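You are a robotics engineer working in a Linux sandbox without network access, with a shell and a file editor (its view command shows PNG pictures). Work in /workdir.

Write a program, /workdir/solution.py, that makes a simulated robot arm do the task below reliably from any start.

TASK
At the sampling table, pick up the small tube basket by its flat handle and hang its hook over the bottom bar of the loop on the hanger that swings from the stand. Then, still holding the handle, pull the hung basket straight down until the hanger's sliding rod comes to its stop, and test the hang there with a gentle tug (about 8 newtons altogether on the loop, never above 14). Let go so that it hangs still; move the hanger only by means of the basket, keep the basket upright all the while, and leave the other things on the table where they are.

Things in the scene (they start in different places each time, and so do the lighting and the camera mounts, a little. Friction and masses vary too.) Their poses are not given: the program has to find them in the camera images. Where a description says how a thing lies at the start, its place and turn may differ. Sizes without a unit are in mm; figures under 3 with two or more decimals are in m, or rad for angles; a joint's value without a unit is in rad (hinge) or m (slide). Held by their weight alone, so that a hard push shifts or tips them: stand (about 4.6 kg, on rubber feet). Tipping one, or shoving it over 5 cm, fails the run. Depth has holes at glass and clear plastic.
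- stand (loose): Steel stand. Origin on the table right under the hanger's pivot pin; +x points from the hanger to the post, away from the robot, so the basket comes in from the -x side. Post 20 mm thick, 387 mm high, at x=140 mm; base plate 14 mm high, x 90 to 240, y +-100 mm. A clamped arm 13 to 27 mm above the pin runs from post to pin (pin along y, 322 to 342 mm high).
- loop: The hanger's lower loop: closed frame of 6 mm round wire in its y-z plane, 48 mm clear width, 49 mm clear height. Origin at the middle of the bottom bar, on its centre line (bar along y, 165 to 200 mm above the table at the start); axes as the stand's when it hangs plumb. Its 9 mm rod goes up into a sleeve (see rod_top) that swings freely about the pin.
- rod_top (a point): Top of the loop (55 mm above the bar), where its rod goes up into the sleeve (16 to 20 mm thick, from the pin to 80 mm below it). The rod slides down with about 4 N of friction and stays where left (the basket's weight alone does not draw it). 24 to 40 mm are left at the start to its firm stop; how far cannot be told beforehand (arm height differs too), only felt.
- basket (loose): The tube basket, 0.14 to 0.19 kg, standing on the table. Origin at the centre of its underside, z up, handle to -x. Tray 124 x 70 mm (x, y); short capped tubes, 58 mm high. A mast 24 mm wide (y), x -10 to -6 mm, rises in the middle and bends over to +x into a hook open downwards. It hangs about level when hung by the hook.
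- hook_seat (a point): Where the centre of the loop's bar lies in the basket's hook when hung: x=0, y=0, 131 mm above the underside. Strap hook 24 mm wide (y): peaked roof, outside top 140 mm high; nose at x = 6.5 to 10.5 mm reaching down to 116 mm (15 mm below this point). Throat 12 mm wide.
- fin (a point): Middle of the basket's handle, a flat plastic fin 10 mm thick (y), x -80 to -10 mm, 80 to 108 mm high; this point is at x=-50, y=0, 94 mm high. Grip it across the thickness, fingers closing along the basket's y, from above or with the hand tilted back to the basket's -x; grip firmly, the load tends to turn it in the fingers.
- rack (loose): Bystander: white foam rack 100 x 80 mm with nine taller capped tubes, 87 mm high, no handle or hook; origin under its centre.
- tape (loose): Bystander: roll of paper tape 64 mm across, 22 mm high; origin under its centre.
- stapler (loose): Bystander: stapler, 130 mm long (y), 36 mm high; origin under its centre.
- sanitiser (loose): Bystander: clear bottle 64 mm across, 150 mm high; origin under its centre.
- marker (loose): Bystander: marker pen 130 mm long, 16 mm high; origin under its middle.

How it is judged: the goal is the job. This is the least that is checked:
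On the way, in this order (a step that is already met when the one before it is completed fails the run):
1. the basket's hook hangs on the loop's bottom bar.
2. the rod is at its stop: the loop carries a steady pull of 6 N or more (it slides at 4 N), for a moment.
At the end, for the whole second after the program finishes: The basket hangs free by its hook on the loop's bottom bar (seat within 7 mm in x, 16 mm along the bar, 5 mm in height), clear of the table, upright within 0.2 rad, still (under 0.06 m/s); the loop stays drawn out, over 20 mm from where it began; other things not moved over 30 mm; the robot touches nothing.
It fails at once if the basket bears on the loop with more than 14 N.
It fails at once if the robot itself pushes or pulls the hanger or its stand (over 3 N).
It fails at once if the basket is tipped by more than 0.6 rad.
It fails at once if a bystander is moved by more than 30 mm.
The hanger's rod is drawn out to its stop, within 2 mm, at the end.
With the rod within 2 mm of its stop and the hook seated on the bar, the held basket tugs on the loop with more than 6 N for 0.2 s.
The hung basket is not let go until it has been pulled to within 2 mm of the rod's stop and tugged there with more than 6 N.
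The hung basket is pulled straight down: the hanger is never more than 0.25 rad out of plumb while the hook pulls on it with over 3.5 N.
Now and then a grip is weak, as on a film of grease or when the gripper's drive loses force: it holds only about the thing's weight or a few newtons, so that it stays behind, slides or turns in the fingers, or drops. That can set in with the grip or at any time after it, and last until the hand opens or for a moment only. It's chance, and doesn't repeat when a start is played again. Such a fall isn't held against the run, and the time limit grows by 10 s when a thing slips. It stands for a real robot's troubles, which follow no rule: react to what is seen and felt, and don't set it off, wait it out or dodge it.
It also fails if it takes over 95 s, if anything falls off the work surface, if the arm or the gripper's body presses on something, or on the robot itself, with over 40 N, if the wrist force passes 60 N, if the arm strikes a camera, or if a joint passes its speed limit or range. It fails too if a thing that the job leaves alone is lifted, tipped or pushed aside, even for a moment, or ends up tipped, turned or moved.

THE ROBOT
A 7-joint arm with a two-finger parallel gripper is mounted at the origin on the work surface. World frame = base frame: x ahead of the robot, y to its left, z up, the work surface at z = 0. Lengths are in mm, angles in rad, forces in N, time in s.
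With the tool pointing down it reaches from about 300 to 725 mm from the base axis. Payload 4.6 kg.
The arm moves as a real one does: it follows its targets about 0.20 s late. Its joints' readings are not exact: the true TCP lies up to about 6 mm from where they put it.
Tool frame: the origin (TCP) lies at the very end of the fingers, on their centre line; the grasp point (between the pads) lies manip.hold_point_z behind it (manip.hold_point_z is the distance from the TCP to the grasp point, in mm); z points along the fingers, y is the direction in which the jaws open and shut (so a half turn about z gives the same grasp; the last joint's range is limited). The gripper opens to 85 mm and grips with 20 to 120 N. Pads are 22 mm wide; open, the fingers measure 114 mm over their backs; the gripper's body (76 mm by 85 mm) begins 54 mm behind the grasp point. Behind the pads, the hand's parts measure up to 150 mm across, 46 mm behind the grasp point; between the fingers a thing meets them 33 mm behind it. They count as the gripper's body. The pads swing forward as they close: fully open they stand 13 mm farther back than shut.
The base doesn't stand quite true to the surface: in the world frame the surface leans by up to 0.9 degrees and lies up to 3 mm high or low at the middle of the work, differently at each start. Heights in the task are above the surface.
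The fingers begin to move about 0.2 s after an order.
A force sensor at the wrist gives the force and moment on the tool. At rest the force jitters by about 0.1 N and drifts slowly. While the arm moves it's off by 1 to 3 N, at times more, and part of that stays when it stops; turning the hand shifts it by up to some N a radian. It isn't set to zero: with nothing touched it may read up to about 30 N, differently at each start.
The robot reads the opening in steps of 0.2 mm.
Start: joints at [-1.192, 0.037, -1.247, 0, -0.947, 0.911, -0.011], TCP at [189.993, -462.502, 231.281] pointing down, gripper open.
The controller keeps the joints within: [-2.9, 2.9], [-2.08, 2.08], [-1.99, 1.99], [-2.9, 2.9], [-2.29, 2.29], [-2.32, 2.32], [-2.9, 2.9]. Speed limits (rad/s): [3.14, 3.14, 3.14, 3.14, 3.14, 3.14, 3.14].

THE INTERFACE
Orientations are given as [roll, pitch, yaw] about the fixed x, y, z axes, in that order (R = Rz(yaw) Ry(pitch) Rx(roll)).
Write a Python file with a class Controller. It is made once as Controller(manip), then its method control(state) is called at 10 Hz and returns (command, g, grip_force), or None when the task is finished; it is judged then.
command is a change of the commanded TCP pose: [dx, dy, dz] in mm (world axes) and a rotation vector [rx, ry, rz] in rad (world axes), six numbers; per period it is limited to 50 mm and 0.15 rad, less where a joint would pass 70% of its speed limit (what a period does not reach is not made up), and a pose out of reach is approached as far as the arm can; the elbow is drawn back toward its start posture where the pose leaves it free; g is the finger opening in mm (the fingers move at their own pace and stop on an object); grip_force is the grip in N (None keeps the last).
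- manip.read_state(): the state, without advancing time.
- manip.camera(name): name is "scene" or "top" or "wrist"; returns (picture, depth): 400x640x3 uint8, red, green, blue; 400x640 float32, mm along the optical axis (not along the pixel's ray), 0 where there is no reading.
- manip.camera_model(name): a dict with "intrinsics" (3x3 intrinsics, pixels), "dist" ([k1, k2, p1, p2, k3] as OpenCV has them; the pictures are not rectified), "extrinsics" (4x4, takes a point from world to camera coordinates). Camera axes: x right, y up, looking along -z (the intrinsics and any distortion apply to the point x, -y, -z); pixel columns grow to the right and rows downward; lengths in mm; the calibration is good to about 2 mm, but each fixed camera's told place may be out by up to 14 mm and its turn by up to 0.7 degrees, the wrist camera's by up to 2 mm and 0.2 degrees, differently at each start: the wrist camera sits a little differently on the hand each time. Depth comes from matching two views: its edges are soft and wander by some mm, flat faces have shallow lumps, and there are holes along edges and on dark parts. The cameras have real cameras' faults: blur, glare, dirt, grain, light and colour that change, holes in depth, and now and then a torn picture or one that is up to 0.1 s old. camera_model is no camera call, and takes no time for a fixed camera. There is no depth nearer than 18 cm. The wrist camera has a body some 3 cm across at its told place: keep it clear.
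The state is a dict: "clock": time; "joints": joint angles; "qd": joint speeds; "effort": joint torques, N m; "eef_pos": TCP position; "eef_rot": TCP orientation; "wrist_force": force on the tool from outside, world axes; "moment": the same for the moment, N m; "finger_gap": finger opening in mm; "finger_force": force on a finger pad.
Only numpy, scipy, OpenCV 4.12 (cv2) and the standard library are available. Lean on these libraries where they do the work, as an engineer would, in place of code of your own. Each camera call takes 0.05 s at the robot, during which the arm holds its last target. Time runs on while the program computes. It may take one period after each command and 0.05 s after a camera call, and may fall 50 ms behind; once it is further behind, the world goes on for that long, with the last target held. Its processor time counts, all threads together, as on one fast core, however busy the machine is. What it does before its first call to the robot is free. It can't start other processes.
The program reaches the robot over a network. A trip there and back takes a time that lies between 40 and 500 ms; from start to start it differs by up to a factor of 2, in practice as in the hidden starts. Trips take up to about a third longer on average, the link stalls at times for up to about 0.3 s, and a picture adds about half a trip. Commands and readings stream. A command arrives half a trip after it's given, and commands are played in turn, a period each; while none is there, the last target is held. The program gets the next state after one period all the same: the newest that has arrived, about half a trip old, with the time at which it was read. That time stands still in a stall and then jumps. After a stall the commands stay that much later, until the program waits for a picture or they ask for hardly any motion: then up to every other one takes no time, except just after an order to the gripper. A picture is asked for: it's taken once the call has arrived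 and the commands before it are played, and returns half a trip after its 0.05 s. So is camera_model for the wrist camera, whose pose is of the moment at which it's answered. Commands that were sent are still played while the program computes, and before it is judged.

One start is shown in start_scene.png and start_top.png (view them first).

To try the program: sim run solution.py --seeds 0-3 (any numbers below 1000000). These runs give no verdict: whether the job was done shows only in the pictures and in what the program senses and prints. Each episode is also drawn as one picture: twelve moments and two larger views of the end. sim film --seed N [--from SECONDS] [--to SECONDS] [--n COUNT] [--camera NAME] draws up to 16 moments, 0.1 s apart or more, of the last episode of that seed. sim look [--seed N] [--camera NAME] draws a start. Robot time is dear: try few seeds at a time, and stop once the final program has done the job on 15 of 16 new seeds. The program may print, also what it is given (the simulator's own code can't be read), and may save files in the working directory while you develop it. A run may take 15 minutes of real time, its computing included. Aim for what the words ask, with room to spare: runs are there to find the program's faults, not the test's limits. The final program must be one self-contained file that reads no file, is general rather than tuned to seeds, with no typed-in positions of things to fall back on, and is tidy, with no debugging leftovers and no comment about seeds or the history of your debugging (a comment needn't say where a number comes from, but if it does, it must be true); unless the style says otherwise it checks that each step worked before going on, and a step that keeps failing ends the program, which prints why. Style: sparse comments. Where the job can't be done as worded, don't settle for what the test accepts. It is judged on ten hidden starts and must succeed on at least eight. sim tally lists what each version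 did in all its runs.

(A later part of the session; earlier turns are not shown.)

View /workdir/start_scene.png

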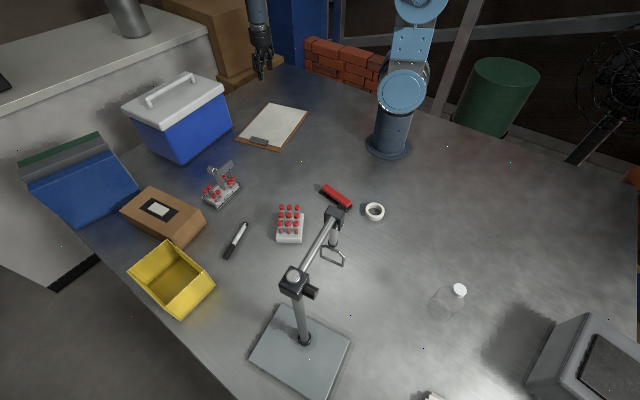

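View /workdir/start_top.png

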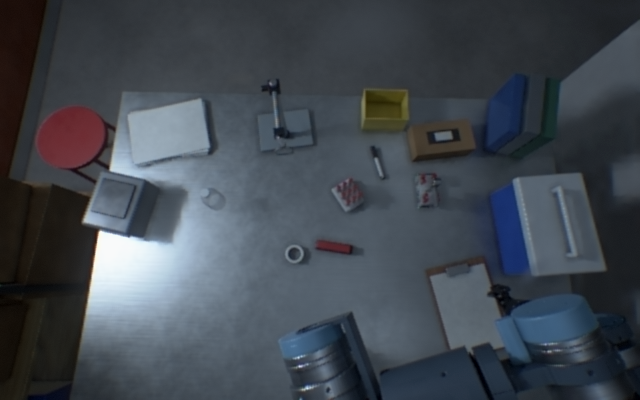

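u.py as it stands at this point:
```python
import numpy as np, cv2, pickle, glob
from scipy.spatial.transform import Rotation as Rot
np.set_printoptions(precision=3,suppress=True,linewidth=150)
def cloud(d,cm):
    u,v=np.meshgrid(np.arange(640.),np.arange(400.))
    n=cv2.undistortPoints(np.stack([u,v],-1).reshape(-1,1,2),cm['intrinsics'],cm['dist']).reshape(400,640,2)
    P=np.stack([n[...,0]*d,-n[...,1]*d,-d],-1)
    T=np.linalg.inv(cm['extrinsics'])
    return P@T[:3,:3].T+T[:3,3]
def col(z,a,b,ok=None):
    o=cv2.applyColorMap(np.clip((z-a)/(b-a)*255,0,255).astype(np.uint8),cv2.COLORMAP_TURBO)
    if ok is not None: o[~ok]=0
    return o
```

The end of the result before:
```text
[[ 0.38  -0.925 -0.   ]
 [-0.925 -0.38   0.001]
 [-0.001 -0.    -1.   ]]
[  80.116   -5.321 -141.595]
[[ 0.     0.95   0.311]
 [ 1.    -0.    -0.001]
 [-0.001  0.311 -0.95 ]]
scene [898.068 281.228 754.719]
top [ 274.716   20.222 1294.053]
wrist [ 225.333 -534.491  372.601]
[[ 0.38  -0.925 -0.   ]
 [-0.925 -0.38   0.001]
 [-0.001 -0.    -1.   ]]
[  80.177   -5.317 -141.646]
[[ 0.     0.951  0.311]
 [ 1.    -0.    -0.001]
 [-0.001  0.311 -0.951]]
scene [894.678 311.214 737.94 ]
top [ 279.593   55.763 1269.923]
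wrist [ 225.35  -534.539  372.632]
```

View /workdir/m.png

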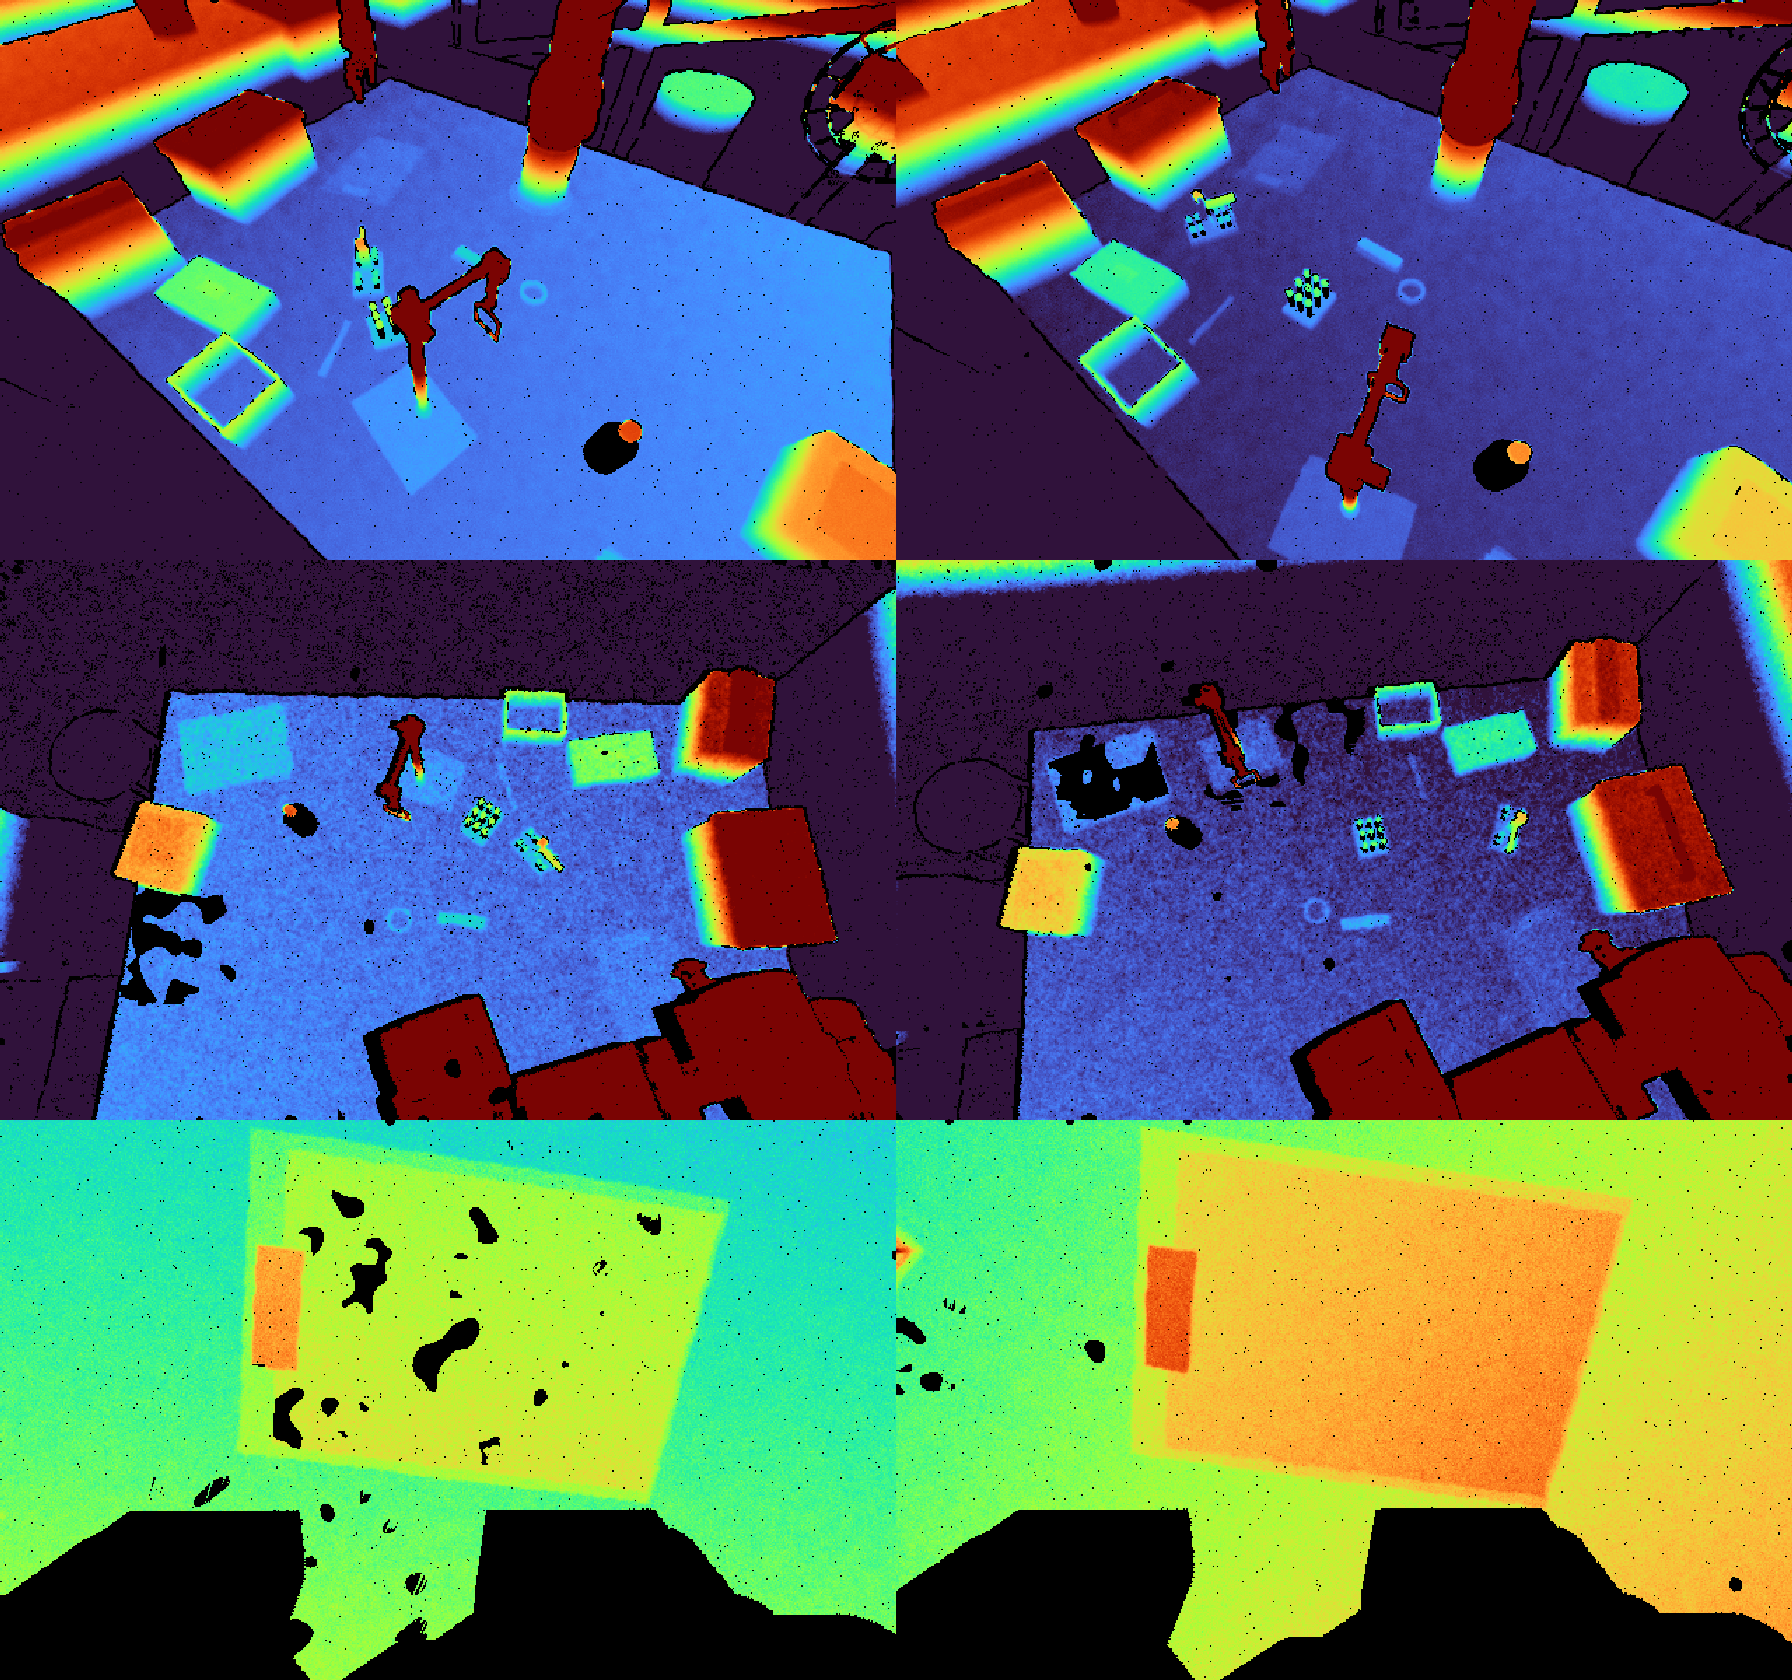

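```bash
cd /workdir; for s in $(seq 10 29); do sim look --seed $s --camera top >/dev/null; done; ls pics | head -40; python3 -c "
import cv2,numpy as np,glob
ims=[]
for i in range(10,30):
    f=glob.glob(f'pics/look_{i}*.png')[0]
    im=cv2.resize(cv2.imread(f)[60:290,190:510],None,fx=1.5,fy=1.5,interpolation=2); cv2.putText(im,str(i),(5,20),0,.7,(0,255,255),2); ims.append(im)
cv2.imwrite('m.png',np.vstack([np.hstack(ims[i:i+4]) for i in range(0,20,4)]))"
```

View /workdir/m.png

```text
film_2_0.png
film_2_1.png
look_1.png
look_10.png
look_11.png
look_12.png
look_13.png
look_14.png
look_15.png
look_16.png
look_17.png
look_18.png
look_19.png
look_2.png
look_20.png
look_21.png
look_22.png
look_23.png
look_24.png
look_25.png
look_26.png
look_3.png
look_4.png
look_5.png
look_6.png
look_7.png
look_8.png
look_9.png
Traceback (most recent call last):
  File "<string>", line 5, in <module>
    f=glob.glob(f'pics/look_{i}*.png')[0]
      ~~~~~~~~~~~~~~~~~~~~~~~~~~~~~~~~^^^
IndexError: list index out of range
```

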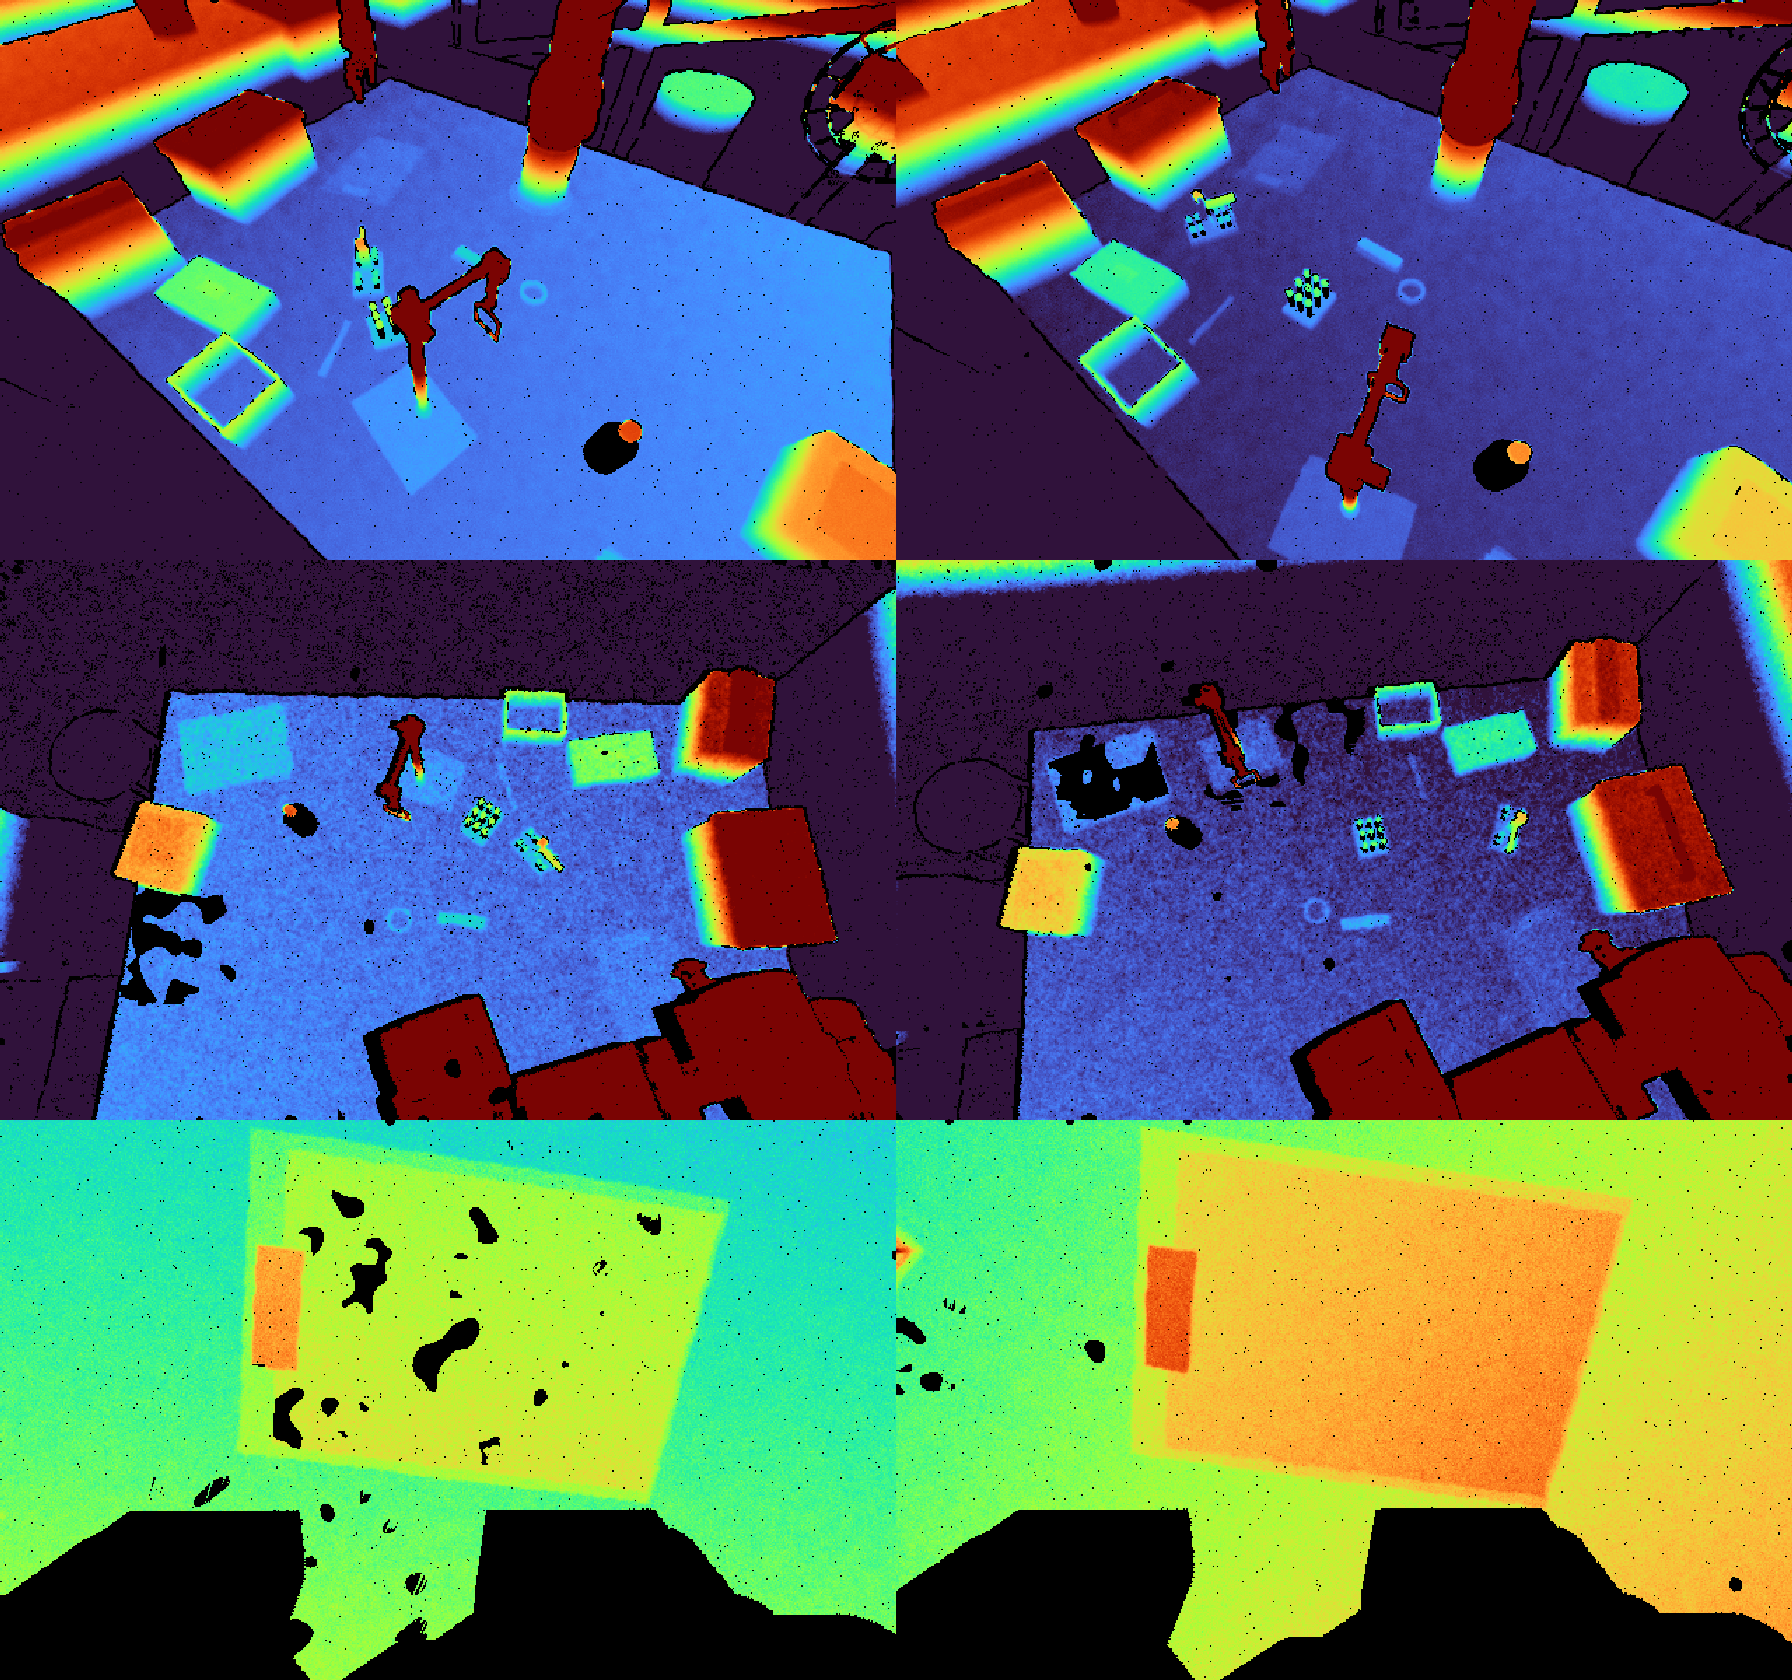

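```bash
cd /workdir; python3 -c "
import cv2,numpy as np,glob
ims=[]
for i in range(10,30):
    f=f'pics/look_{i-3}.png'
    im=cv2.resize(cv2.imread(f)[60:290,190:510],None,fx=1.5,fy=1.5,interpolation=2); cv2.putText(im,str(i),(5,20),0,.7,(0,255,255),2); ims.append(im)
cv2.imwrite('m.png',np.vstack([np.hstack(ims[i:i+4]) for i in range(0,20,4)]))"
```

View /workdir/m.png

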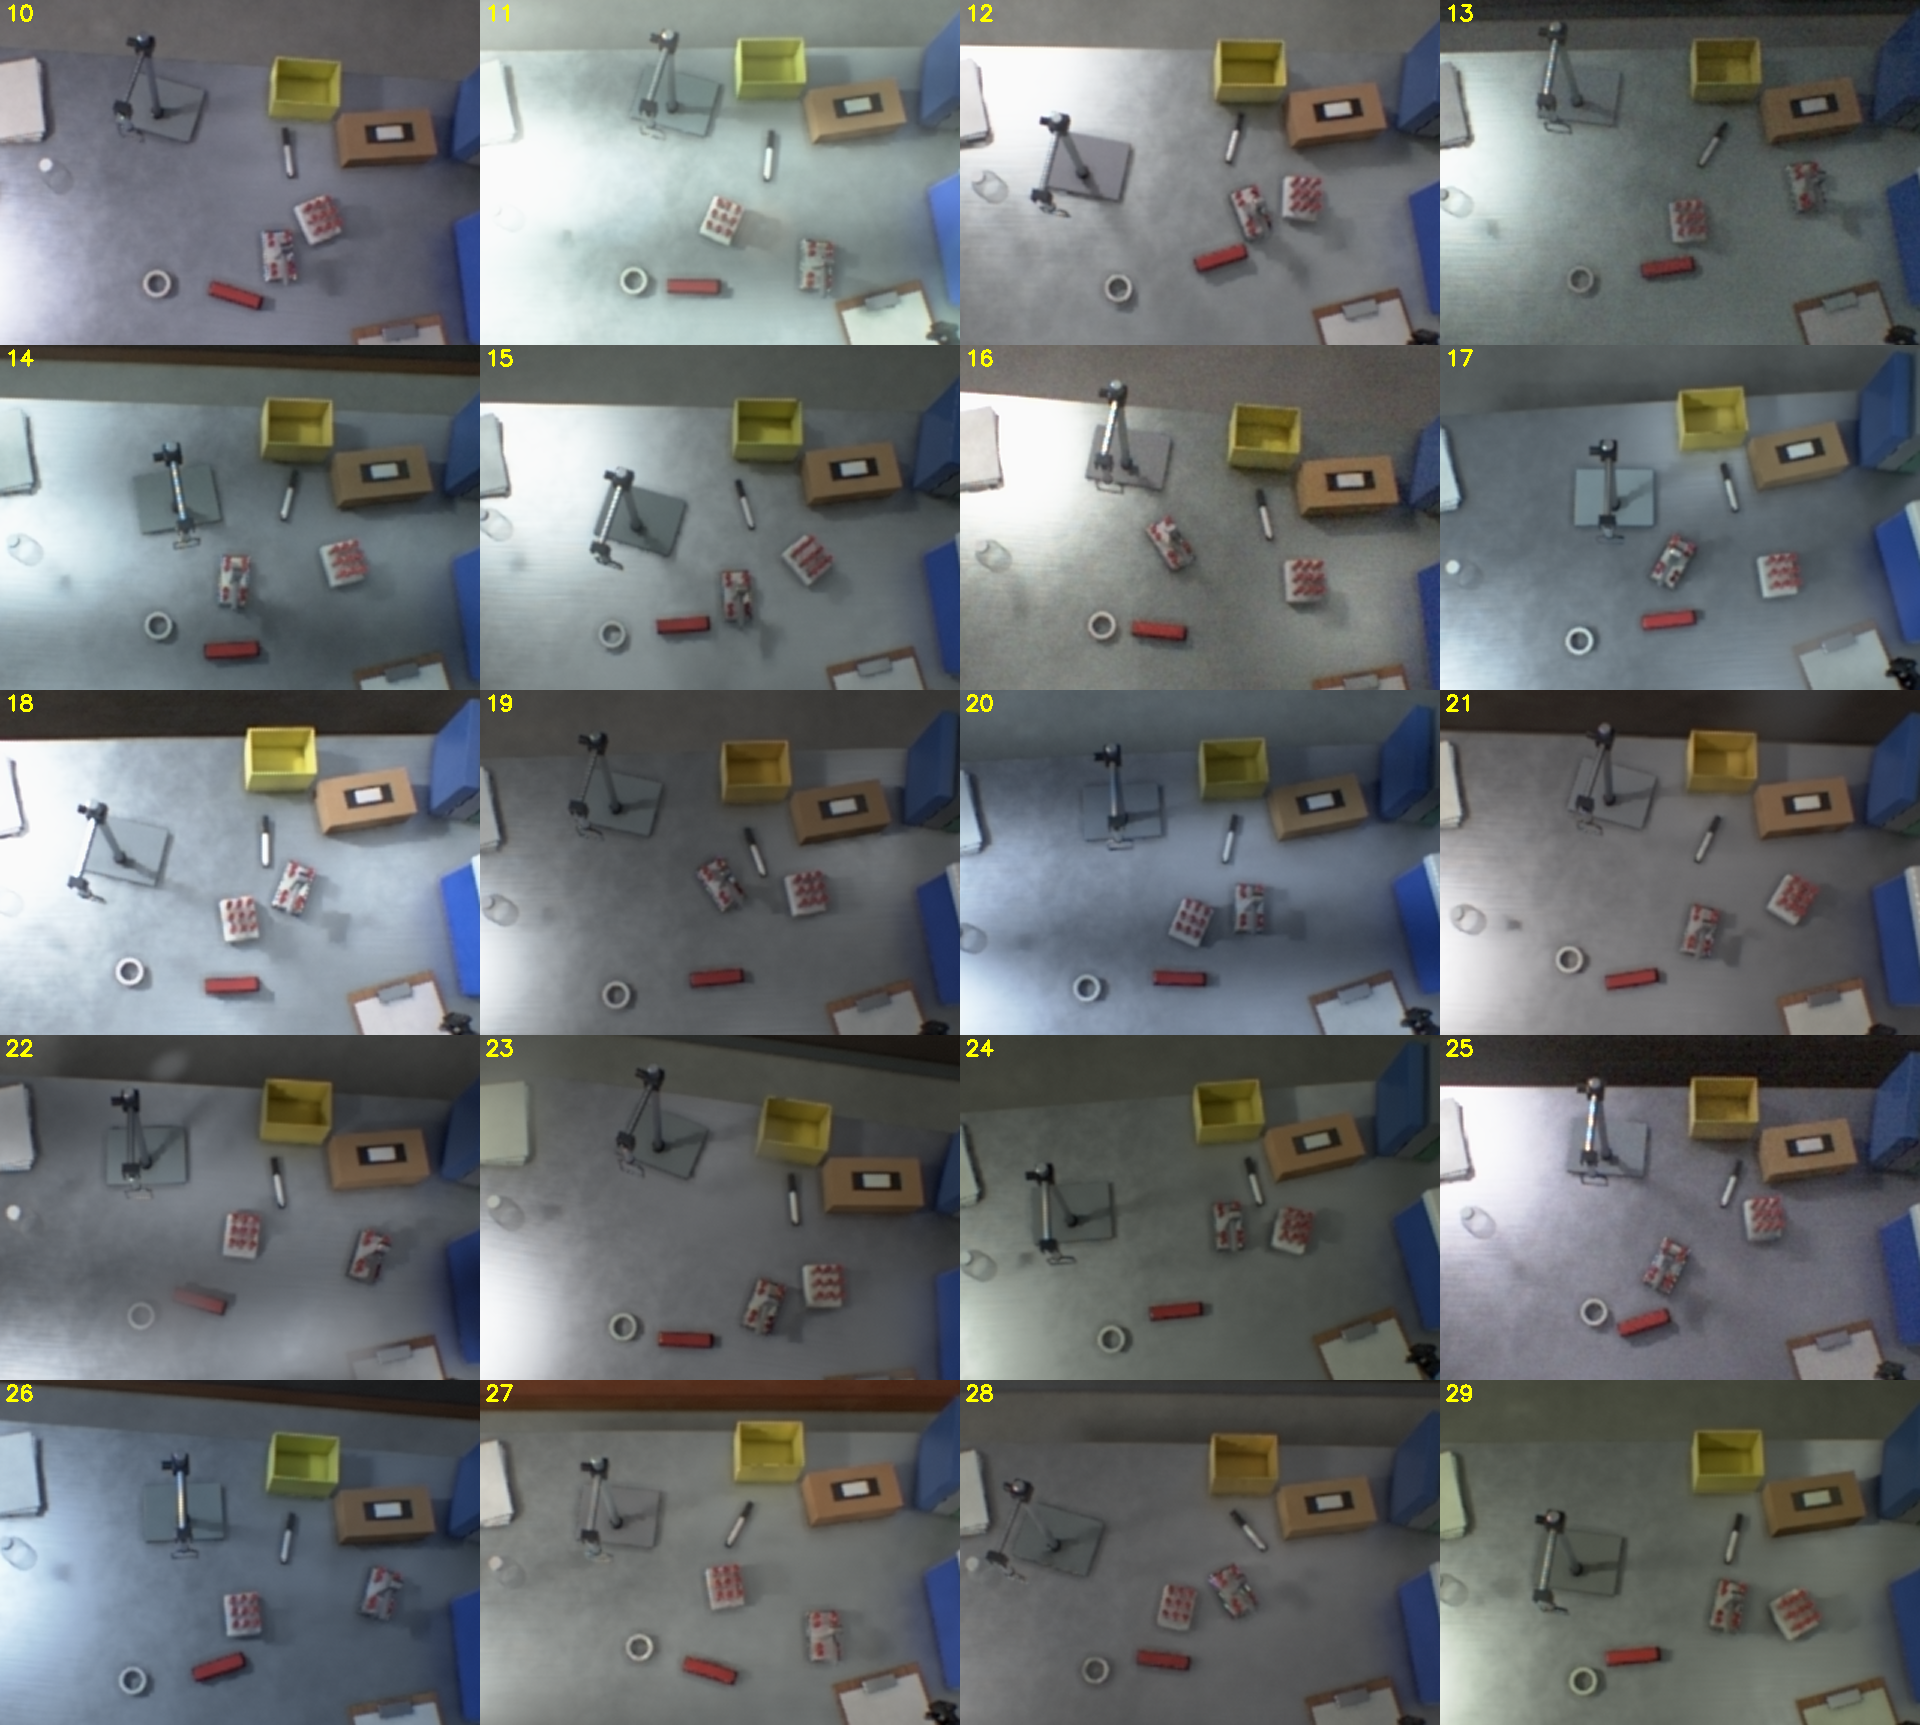

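```bash
cd /workdir; cat > p_vision.py <<'E'
"""Hang the tube basket on the stand's loop, draw the rod to its stop, tug, and let go.

Lengths in mm, angles in rad, forces in N. Poses are 4x4 matrices.
"""
from collections import deque

import cv2
import numpy as np
from scipy import ndimage
from scipy.optimize import least_squares
from scipy.spatial.transform import Rotation

cv2.setNumThreads(1)


class Failure(Exception):
    """A step did not work and cannot be retried."""


def pose(xyz=(0, 0, 0), yaw=0.0, pitch=0.0, roll=0.0):
    T = np.eye(4)
    T[:3, :3] = Rotation.from_euler("xyz", [roll, pitch, yaw]).as_matrix()
    T[:3, 3] = xyz
    return T


inv = np.linalg.inv


def apply(T, points):
    return np.asarray(points, float) @ T[:3, :3].T + T[:3, 3]


def heading(T):
    return np.arctan2(T[1, 0], T[0, 0])


def thin(points, count):
    return points[np.linspace(0, len(points) - 1, min(count, len(points))).astype(int)]


class View:
    """One picture with its depth and camera model."""

    rays = {}

    def __init__(self, name, picture, depth, model):
        self.picture, self.depth = picture, depth
        self.K, self.dist = model["intrinsics"], model["dist"]
        self.camera = inv(model["extrinsics"]) @ np.diag([1.0, -1, -1, 1])
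        if name not in self.rays:
            pixels = np.indices(depth.shape, np.float32)[::-1].reshape(2, -1).T
            flat = cv2.undistortPoints(pixels[:, None].copy(), self.K, self.dist)
            self.rays[name] = cv2.convertPointsToHomogeneous(flat).reshape(*depth.shape, 3)
        seen = depth > 0
        self.points = apply(self.camera, self.rays[name][seen] * depth[seen, None])


def table_frame(points):
    """Frame near the world's whose x-y plane is the table as these points show it."""
    x, y, z = points.T
    low = thin(points[(abs(z) < 40) & (x > 150) & (np.hypot(x, y) < 900)], 3000)
    if len(low) < 300:
        return None
    A = np.c_[low[:, :2], np.ones(len(low))]
    plane = np.array([0, 0, np.median(low[:, 2])])
    for band in (20, 10, 6, 4, 3):
        on = abs(A @ plane - low[:, 2]) < band
        plane = np.linalg.lstsq(A[on], low[on, 2], rcond=None)[0]
    return pose((0, 0, plane[2]), pitch=-plane[0], roll=plane[1])


def clusters(points, cell):
    if not len(points):
        return []
    index = ((points[:, :2] - points[:, :2].min(0)) / cell).astype(int)
    grid = np.zeros(index.max(0) + 1, bool)
    grid[tuple(index.T)] = True
    labels, count = ndimage.label(grid, np.ones((3, 3)))
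    member = labels[tuple(index.T)]
    return [points[member == k] for k in np.flatnonzero(np.bincount(member) >= 20)]


def box(p, low, high):
    q = np.maximum(np.subtract(low, p), p - high)
    return np.linalg.norm(np.maximum(q, 0), axis=1) + np.minimum(q.max(1), 0)


def capsule(p, a, b, radius):
    along = np.subtract(b, a)
    t = np.clip((p - a) @ along / (along @ along), 0, 1)
    return np.linalg.norm(p - a - t[:, None] * along, axis=1) - radius


def handle_distance(p):
    """Signed distance to the basket's fin, mast and hook."""
    return np.min([box(p, (-80, -5, 80), (-10, 5, 108)),
                   box(p, (-10, -12, 20), (-6, 12, 134)),
                   box(p, (-8, -12, 131), (8, 12, 139)),
                   box(p, (6.5, -12, 116), (10.5, 12, 134))], 0)


def rough_stand(points):
    best = None
    for group in clusters(points[(points[:, 2] > 325) & (points[:, 2] < 400)], 10):
        centre = group[:, :2].mean(0)
        axis = np.linalg.svd(group[:, :2] - centre, full_matrices=False)[2][0]
        axis *= np.sign(axis @ centre)
        near, far = np.percentile((group[:, :2] - centre) @ axis, [1, 99])
        if not 130 < far - near < 230:
            continue
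        around = points[(np.linalg.norm(points[:, :2] - centre, axis=1) < 140) & (points[:, 2] > 160)]
        around = thin(around, 400)

        def error(v):
            p = apply(inv(pose((v[0], v[1], 0), v[2])), around)
            return np.min([capsule(p, (140, 0, 0), (140, 0, 380), 10),
                           capsule(p, (0, 0, v[3] + 20), (140, 0, v[3] + 20), 7),
                           capsule(p, (0, 0, v[3] - 72), (0, 0, v[3]), 9)], 0)

        start = [*(centre + (near + 15) * axis), np.arctan2(axis[1], axis[0]), 332]
        fit = least_squares(error, start, loss="soft_l1", f_scale=4, x_scale=[1, 1, 0.01, 1], max_nfev=15)
        share = np.mean(abs(fit.fun) < 12)
        if share > 0.4 and (best is None or share > best[0]):
            best = share, pose((*fit.x[:2], 0), fit.x[2])
    return best and best[1]


def find_basket(points, noise):
    """Pose of the basket standing on z = 0, from its fin and hook."""
    best = None
    for group in clusters(points[(points[:, 2] > 96) & (points[:, 2] < 160)], 8):
        hook, fin = group[group[:, 2] > 120], group[group[:, 2] < 114]
        if min(len(hook), len(fin)) < 6 or not 60 < np.hypot(*np.ptp(group[:, :2], axis=0)) < 150:
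            continue
        origin = np.median(hook[:, :2], 0)
        axis = origin - np.median(fin[:, :2], 0)
        if np.linalg.norm(axis) < 20:
            continue
        group = thin(group, 600)
        fit = least_squares(lambda v: handle_distance(apply(inv(pose(v[:3], v[3])), group)),
                            [*origin, 0, np.arctan2(axis[1], axis[0])],
                            loss="soft_l1", f_scale=noise / 2, x_scale=[1, 1, 1, 0.02], max_nfev=15)
        share = np.mean(abs(fit.fun) < noise)
        if share > 0.6 and abs(fit.x[2]) < 2 * noise and (best is None or share > best[0]):
            best = share, pose((*fit.x[:2], 0), fit.x[3])
    return best and best[1]
E
cat > t1.py <<'E'
from p_vision import *
import pickle,glob,time
np.set_printoptions(precision=2,suppress=True)
for f in sorted(glob.glob('d/p*')):
    o=pickle.load(open(f,'rb'));al=[]
    for c in ('scene','top','both'):
        t=time.process_time()
        if c!='both':
            v=View(c,*o[c]); P=apply(inv(table_frame(v.points)),v.points); P=P[(P[:,0]>300)&(np.hypot(P[:,0],P[:,1])<950)&(P[:,2]>10)]; al.append(P)
        else: P=np.vstack(al)
        S=rough_stand(P);B=find_basket(P,6)
        print(c,[None if T is None else (T[:2,3],round(heading(T),2)) for T in (S,B)],time.process_time()-t)
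E
OMP_NUM_THREADS=1 python3 t1.py
```

```text
scene [(array([575.16, 149.07]), np.float64(-0.2)), None] 0.06402676000000002
top [(array([579.11, 149.22]), np.float64(-0.28)), (array([ 530.01, -196.69]), np.float64(0.57))] 0.052831191
both [(array([573.36, 151.67]), np.float64(-0.28)), (array([ 525.35, -198.2 ]), np.float64(0.77))] 0.025409859000000035
scene [(array([691.45, 225.48]), np.float64(0.31)), (array([ 549.55, -419.85]), np.float64(-0.5))] 0.03901939999999998
top [(array([671.07, 240.6 ]), np.float64(0.3)), (array([ 534.91, -399.91]), np.float64(-0.5))] 0.04028957099999997
both [(array([687.49, 230.77]), np.float64(0.28)), (array([ 542.16, -406.14]), np.float64(-0.47))] 0.02783765100000002
```

```bash
cd /workdir; cat > rec.py <<'E'


import pickle as _pk, time as _tm, traceback as _tb
_Inner = Controller
class _M:
    def __init__(s, m, log): s.m=m; s.log=log; s.hold_point_z=m.hold_point_z
    def read_state(s): return s.m.read_state()
    def camera(s, n):
        r=s.m.camera(n); s.log['cam'].append([n, s.m.read_state(), r[0], r[1].astype(np.float32), None, getattr(s.c,'phase','')]); return r
    def camera_model(s, n):
        r=s.m.camera_model(n)
        if s.log['cam'] and s.log['cam'][-1][0]==n: s.log['cam'][-1][4]=r
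        return r
class Controller:
    def __init__(s, m):
        s.log={'cam':[], 'st':[]}; mm=_M(m,s.log); s.c=_Inner(mm); mm.c=s.c
        s.name='d/r%d.pkl'%(_tm.time_ns()//1000%10**10); print('LOG',s.name); s.saved=False
    def control(s, st):
        try: r=s.c.control(st)
        except Exception: print(_tb.format_exc()); r=None
        s.log['st'].append((st, r, s.c.target.copy(), getattr(s.c,'phase','')))
        if r is None or (st['clock']>93 and not s.saved):
            s.saved=True
            _pk.dump(s.log, open(s.name,'wb'))
        return r
E
cat > e1.py <<'E'

TILT=np.radians(45)
def hand(xyz, tilt=TILT):
    return pose(xyz, pitch=-tilt, roll=np.pi)
class Controller:
    def __init__(self, manip):
        self.manip=manip; self.gap=85; self.grip=100; self.target=None; self.job=self.run()
    def control(self, state):
        self.state=state
        if self.target is None: self.target=self.tcp()
        try: goal=next(self.job)
        except StopIteration: return None
        step=np.r_[goal[:3,3]-self.target[:3,3], Rotation.from_matrix(goal[:3,:3]@self.target[:3,:3].T).as_rotvec()]
        self.target=goal
        return step,self.gap,self.grip
    def tcp(self):
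        r=self.state['eef_rot']; return pose(self.state['eef_pos'],r[2],r[1],r[0])
    def wait(self,t):
        for _ in range(round(t*10)): yield self.target
    def move(self,goal,speed=250,turn=0.7):
        a=self.target; d=goal[:3,3]-a[:3,3]; w=Rotation.from_matrix(goal[:3,:3]@a[:3,:3].T).as_rotvec()
        n=int(np.ceil(10*max(np.linalg.norm(d)/speed,np.linalg.norm(w)/turn,0.4)))
        for i in range(1,n+1):
            s=(1-np.cos(np.pi*i/n))/2; T=a.copy(); T[:3,3]+=s*d; T[:3,:3]=Rotation.from_rotvec(s*w).as_matrix()@a[:3,:3]; yield T
    def look(self,n):
        v=View(n,*self.manip.camera(n),self.manip.camera_model(n)); W=table_frame(v.points); return W,apply(inv(W),v.points)
    def rep(self,s): print(s,self.state['clock'],(self.tcp()[:3,3]-self.target[:3,3]).round(1),self.state['joints'].round(2),self.state['wrist_force'].round(2),self.state['finger_gap'],self.state['finger_force'])
    def run(self):
        self.look('scene')
        W,P=self.look('top'); P=P[(P[:,0]>300)&(np.hypot(P[:,0],P[:,1])<1000)&(P[:,2]>10)]
        S=rough_stand(P);B=find_basket(P,6)
        print(S[:2,3],heading(S),B[:2,3],heading(B))
        yield from self.move(B@hand((-60,0,260)))
        yield from self.move(S@hand((-125,0,245)))
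        yield from self.wait(.7); self.rep('standview')
        for i in range(3):
            self.look('wrist'); yield from self.wait(.1)
        yield from self.move(S@hand((-110,0,240),np.radians(60)))
        yield from self.wait(.7); self.rep('standview2'); self.look('wrist')
        yield from self.move(B@hand((-80,0,245)))
        yield from self.move(B@hand((-60,0,185)))
        yield from self.wait(.7); self.rep('bview')
        W,P=self.look('wrist'); B=W@find_basket(P,3); print(B[:3,3],heading(B))
        self.gap=45
        yield from self.move(B@hand((-70,0,125)),150)
        yield from self.move(B@hand((-38,0,83)),60)
        yield from self.wait(.5); self.look('wrist'); self.rep('at')
        self.gap=0
        yield from self.wait(1.5); self.look('wrist'); self.rep('closed')
        yield from self.move(B@hand((-38,0,123)),60)
        yield from self.wait(1); self.look('wrist'); self.rep('lift')
        yield from self.move(B@hand((-38,0,200)),60)
        yield from self.wait(1); self.look('wrist'); self.rep('lift')
        for v in (.2,.5,1):
            for i in range(20): yield pose((0,0,-v))@self.target
            yield from self.wait(1)
E
cat p_vision.py e1.py rec.py > dev.py; sim run dev.py --seeds 0-1; sim run dev.py --seeds 25
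```

```text
seed 0: ran (12.12 s, 0.19 s of it while the program computed)
  peaks (forces smoothed over 0.04 s; joint_speed as a share of its limit): {'wrist_N': 0.99, 'joint_speed': 0.7}
  printed:
    LOG d/r8738323034.pkl
    [578.40414099 150.44588528] -0.2892445000089304 [ 531.34769996 -198.2777082 ] 0.5811357614881125
    standview 5.4833 [ -10.7 -112.3  -29.7] [ 0.59 -0.68 -1.96 -0.4  -1.67 -0.36  0.65] [  6.47  14.67 -26.72] 84.923 0.0
    standview2 7.5417 [ -13.5 -123.3  -33.1] [ 0.73 -0.4  -1.99 -0.67 -2.19 -1.13  0.99] [  6.85  15.08 -26.84] 84.923 0.0
    bview 10.5417 [-38.5   0.2 -73. ] [-1.    0.11 -1.48  0.49 -1.64 -0.14 -1.54] [  6.04  13.93 -26.37] 84.923 0.0
    Traceback (most recent call last):
      File "/workdir/dev.py", line 222, in control
        try: r=s.c.control(st)
               ~~~~~~~~~~~^^^^
      File "/workdir/dev.py", line 158, in control
        try: goal=next(self.job)
                  ~~~~^^^^^^^^^^
      File "/workdir/dev.py", line 190, in run
        W,P=self.look('wrist'); B=W@find_basket(P,3); print(B[:3,3],heading(B))
                                  ~^~~~~~~~~~~~~~~~~
    ValueError: matmul: Input operand 1 does not have enough dimensions (has 0, gufunc core with signature (n?,k),(k,m?)->(n?,m?) requires 1)
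seed 1: ran (29.55 s, 0.14 s of it while the program computed)
  peaks (forces smoothed over 0.04 s; joint_speed as a share of its limit): {'wrist_N': 3.2, 'joint_speed': 0.56}
  printed:
    LOG d/r8738323248.pkl
    [668.6335071  238.87769775] 0.30559403174076194 [ 534.00279983 -400.52645525] -0.5186983398848776
    standview 5.0 [ 0.  -0.3  0.2] [ 0.4  -0.51 -1.87 -0.08 -1.21 -0.21  0.11] [  1.62 -13.35  -5.96] 84.923 0.0
    standview2 7.0333 [-0.8 -2.4 -0.8] [ 0.53 -0.48 -1.99 -0.33 -1.5  -0.84  0.39] [  1.73 -13.14  -6.16] 84.923 0.0
    bview 10.7417 [-1.  -2.6 -1. ] [-0.87 -0.28 -1.8   0.29 -1.31 -0.38 -0.44] [  2.29 -13.2   -5.96] 84.923 0.0
    [ 538.73337969 -410.69684209   -6.25821693] -0.4078952105131908
    at 12.85 [-1.  -2.6 -1. ] [-0.99 -0.03 -1.85  0.55 -1.13 -0.38 -0.88] [  2.12 -12.93  -5.78] 44.988 0.0
    closed 14.5583 [-0.8 -2.8 -0.9] [-0.99 -0.03 -1.85  0.55 -1.13 -0.38 -0.88] [  1.78 -13.18  -5.71] 8.802000000000001 97.35923767089844
    lift 16.4583 [-0.9 -2.6 -1.1] [-0.97 -0.1  -1.81  0.48 -1.13 -0.3  -0.78] [  1.84 -13.45  -7.83] 8.802000000000001 97.28495836257935
    lift 18.975 [-0.9 -2.6 -1.1] [-0.94 -0.22 -1.76  0.4  -1.04 -0.06 -0.65] [  2.01 -13.42  -7.75] 8.802000000000001 97.29885578155518
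seed 0 drawn, picture: /workdir/pics/film_4_0.png
seed 1 drawn, picture: /workdir/pics/film_4_1.png
2 run
seed 25: stopped at 9.32 s: the force at the wrist passed 60 N (9.32 s, 0.05 s of it while the program computed)
  peaks (forces smoothed over 0.04 s; joint_speed as a share of its limit): {'wrist_N': 63.56, 'joint_speed': 0.69}
  printed:
    LOG d/r8764303508.pkl
    [623.03263762 119.54268783] -0.044154712867922837 [476.37270982 -45.34809459] -0.4603870934671437
    standview 3.825 [ -8.9 -15.7  -2.7] [ 0.73 -0.59 -1.91 -0.54 -1.55 -0.27  0.82] [  0.8  -12.58   1.19] 84.923 0.0
    standview2 5.9083 [-11.3 -26.2  -7.2] [ 0.88 -0.36 -1.99 -0.84 -2.04 -0.98  1.22] [  1.   -12.44   0.99] 84.923 0.0
    bview 8.0333 [-11.5 -26.3  -7.2] [ 0.56 -0.42 -1.93 -0.58 -2.09 -0.76  1.12] [  1.25 -12.46   1.28] 84.923 0.0
    [481.03270243 -45.92852976  -1.93311938] -0.47082254660637957
seed 25 drawn, picture: /workdir/pics/film_5_25.png
1 run
```

View /workdir/pics/film_4_1.png

```bash
cd /workdir; ls d; cat > kin.py <<'E'
from u import *
from scipy.optimize import least_squares
Q=[];P=[];R=[]
for f in glob.glob('d/r*'):
    for st,*_ in pickle.load(open(f,'rb'))['st'][:170]:
        Q.append(st['joints']);P.append(st['eef_pos']);R.append(st['eef_rot'])
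Q=np.array(Q);P=np.array(P);R=Rot.from_euler('xyz',R)
import itertools
best=[]
ax={'x':[1,0,0],'y':[0,1,0],'z':[0,0,1]}
for pat in ('zyyzyyz','zyzyzyz','zyyxyzx','zyyzyxz','zyyxyyx'):
  for sg in itertools.product((1,-1),repeat=7):
    r=Rot.identity(len(Q))
    for i in range(7): r=r*Rot.from_rotvec(np.outer(Q[:,i]*sg[i],ax[pat[i]]))
    e=r.inv()*R; best.append(((e*e[0].inv()).magnitude().mean(),pat,sg,e[0].as_rotvec()))
best.sort(key=lambda b:b[0])
for b in best[:6]: print(b)
_,pat,sg,_=best[0]
r=Rot.identity(len(Q));A=[]
for i in range(7):
    r=r*Rot.from_rotvec(np.outer(Q[:,i]*sg[i],ax[pat[i]])); A.append(r.as_matrix())
A=np.concatenate(A,2).reshape(-1,21)
x=np.linalg.lstsq(A,P.ravel(),rcond=1e-6)[0]; print(x.reshape(7,3), np.std(A@x-P.ravel()))
E
python3 kin.py
```

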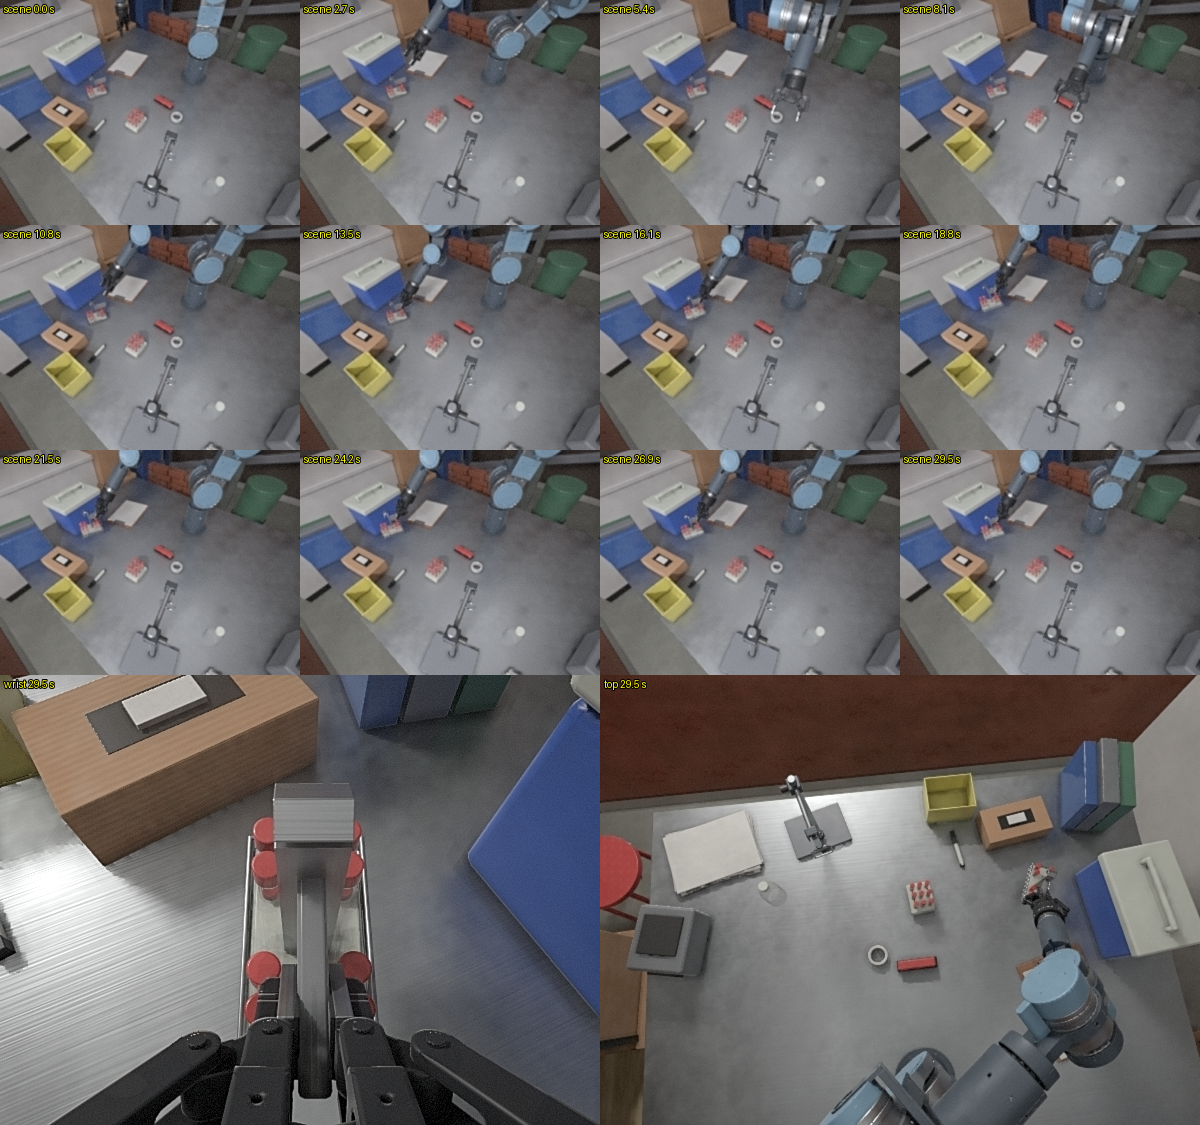

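```text
p1799188539823387530.pkl
p1799188539891447349.pkl
r8738323034.pkl
r8738323248.pkl
(np.float64(5.160120268138053e-16), 'zyyzyyz', (1, 1, -1, 1, -1, 1, 1), array([-0.   ,  0.   , -3.142]))
(np.float64(0.4687499099003928), 'zyyzyyz', (1, -1, 1, -1, -1, 1, -1), array([ 3.007, -0.   ,  0.886]))
(np.float64(0.5878513694459837), 'zyyzyyz', (1, 1, 1, -1, 1, -1, 1), array([ 0.115,  0.001, -3.139]))
(np.float64(0.5898051920862141), 'zyyxyyx', (1, 1, -1, -1, -1, 1, 1), array([ 0.   , -0.018,  3.13 ]))
(np.float64(0.5960047325633124), 'zyyzyyz', (1, -1, 1, 1, -1, 1, -1), array([ 3.008, -0.   ,  0.886]))
(np.float64(0.642799100181717), 'zyyzyyz', (1, -1, -1, -1, 1, 1, -1), array([2.606, 0.   , 1.732]))
[[  0.      4.28  295.29 ]
 [ -0.      4.28  277.35 ]
 [  0.      4.28  197.93 ]
 [ -0.     -2.4   197.93 ]
 [ -0.     -2.4   139.3  ]
 [ -0.     -2.4   183.885]
 [ -0.     -0.    183.885]] 6.295735919195527e-13
```

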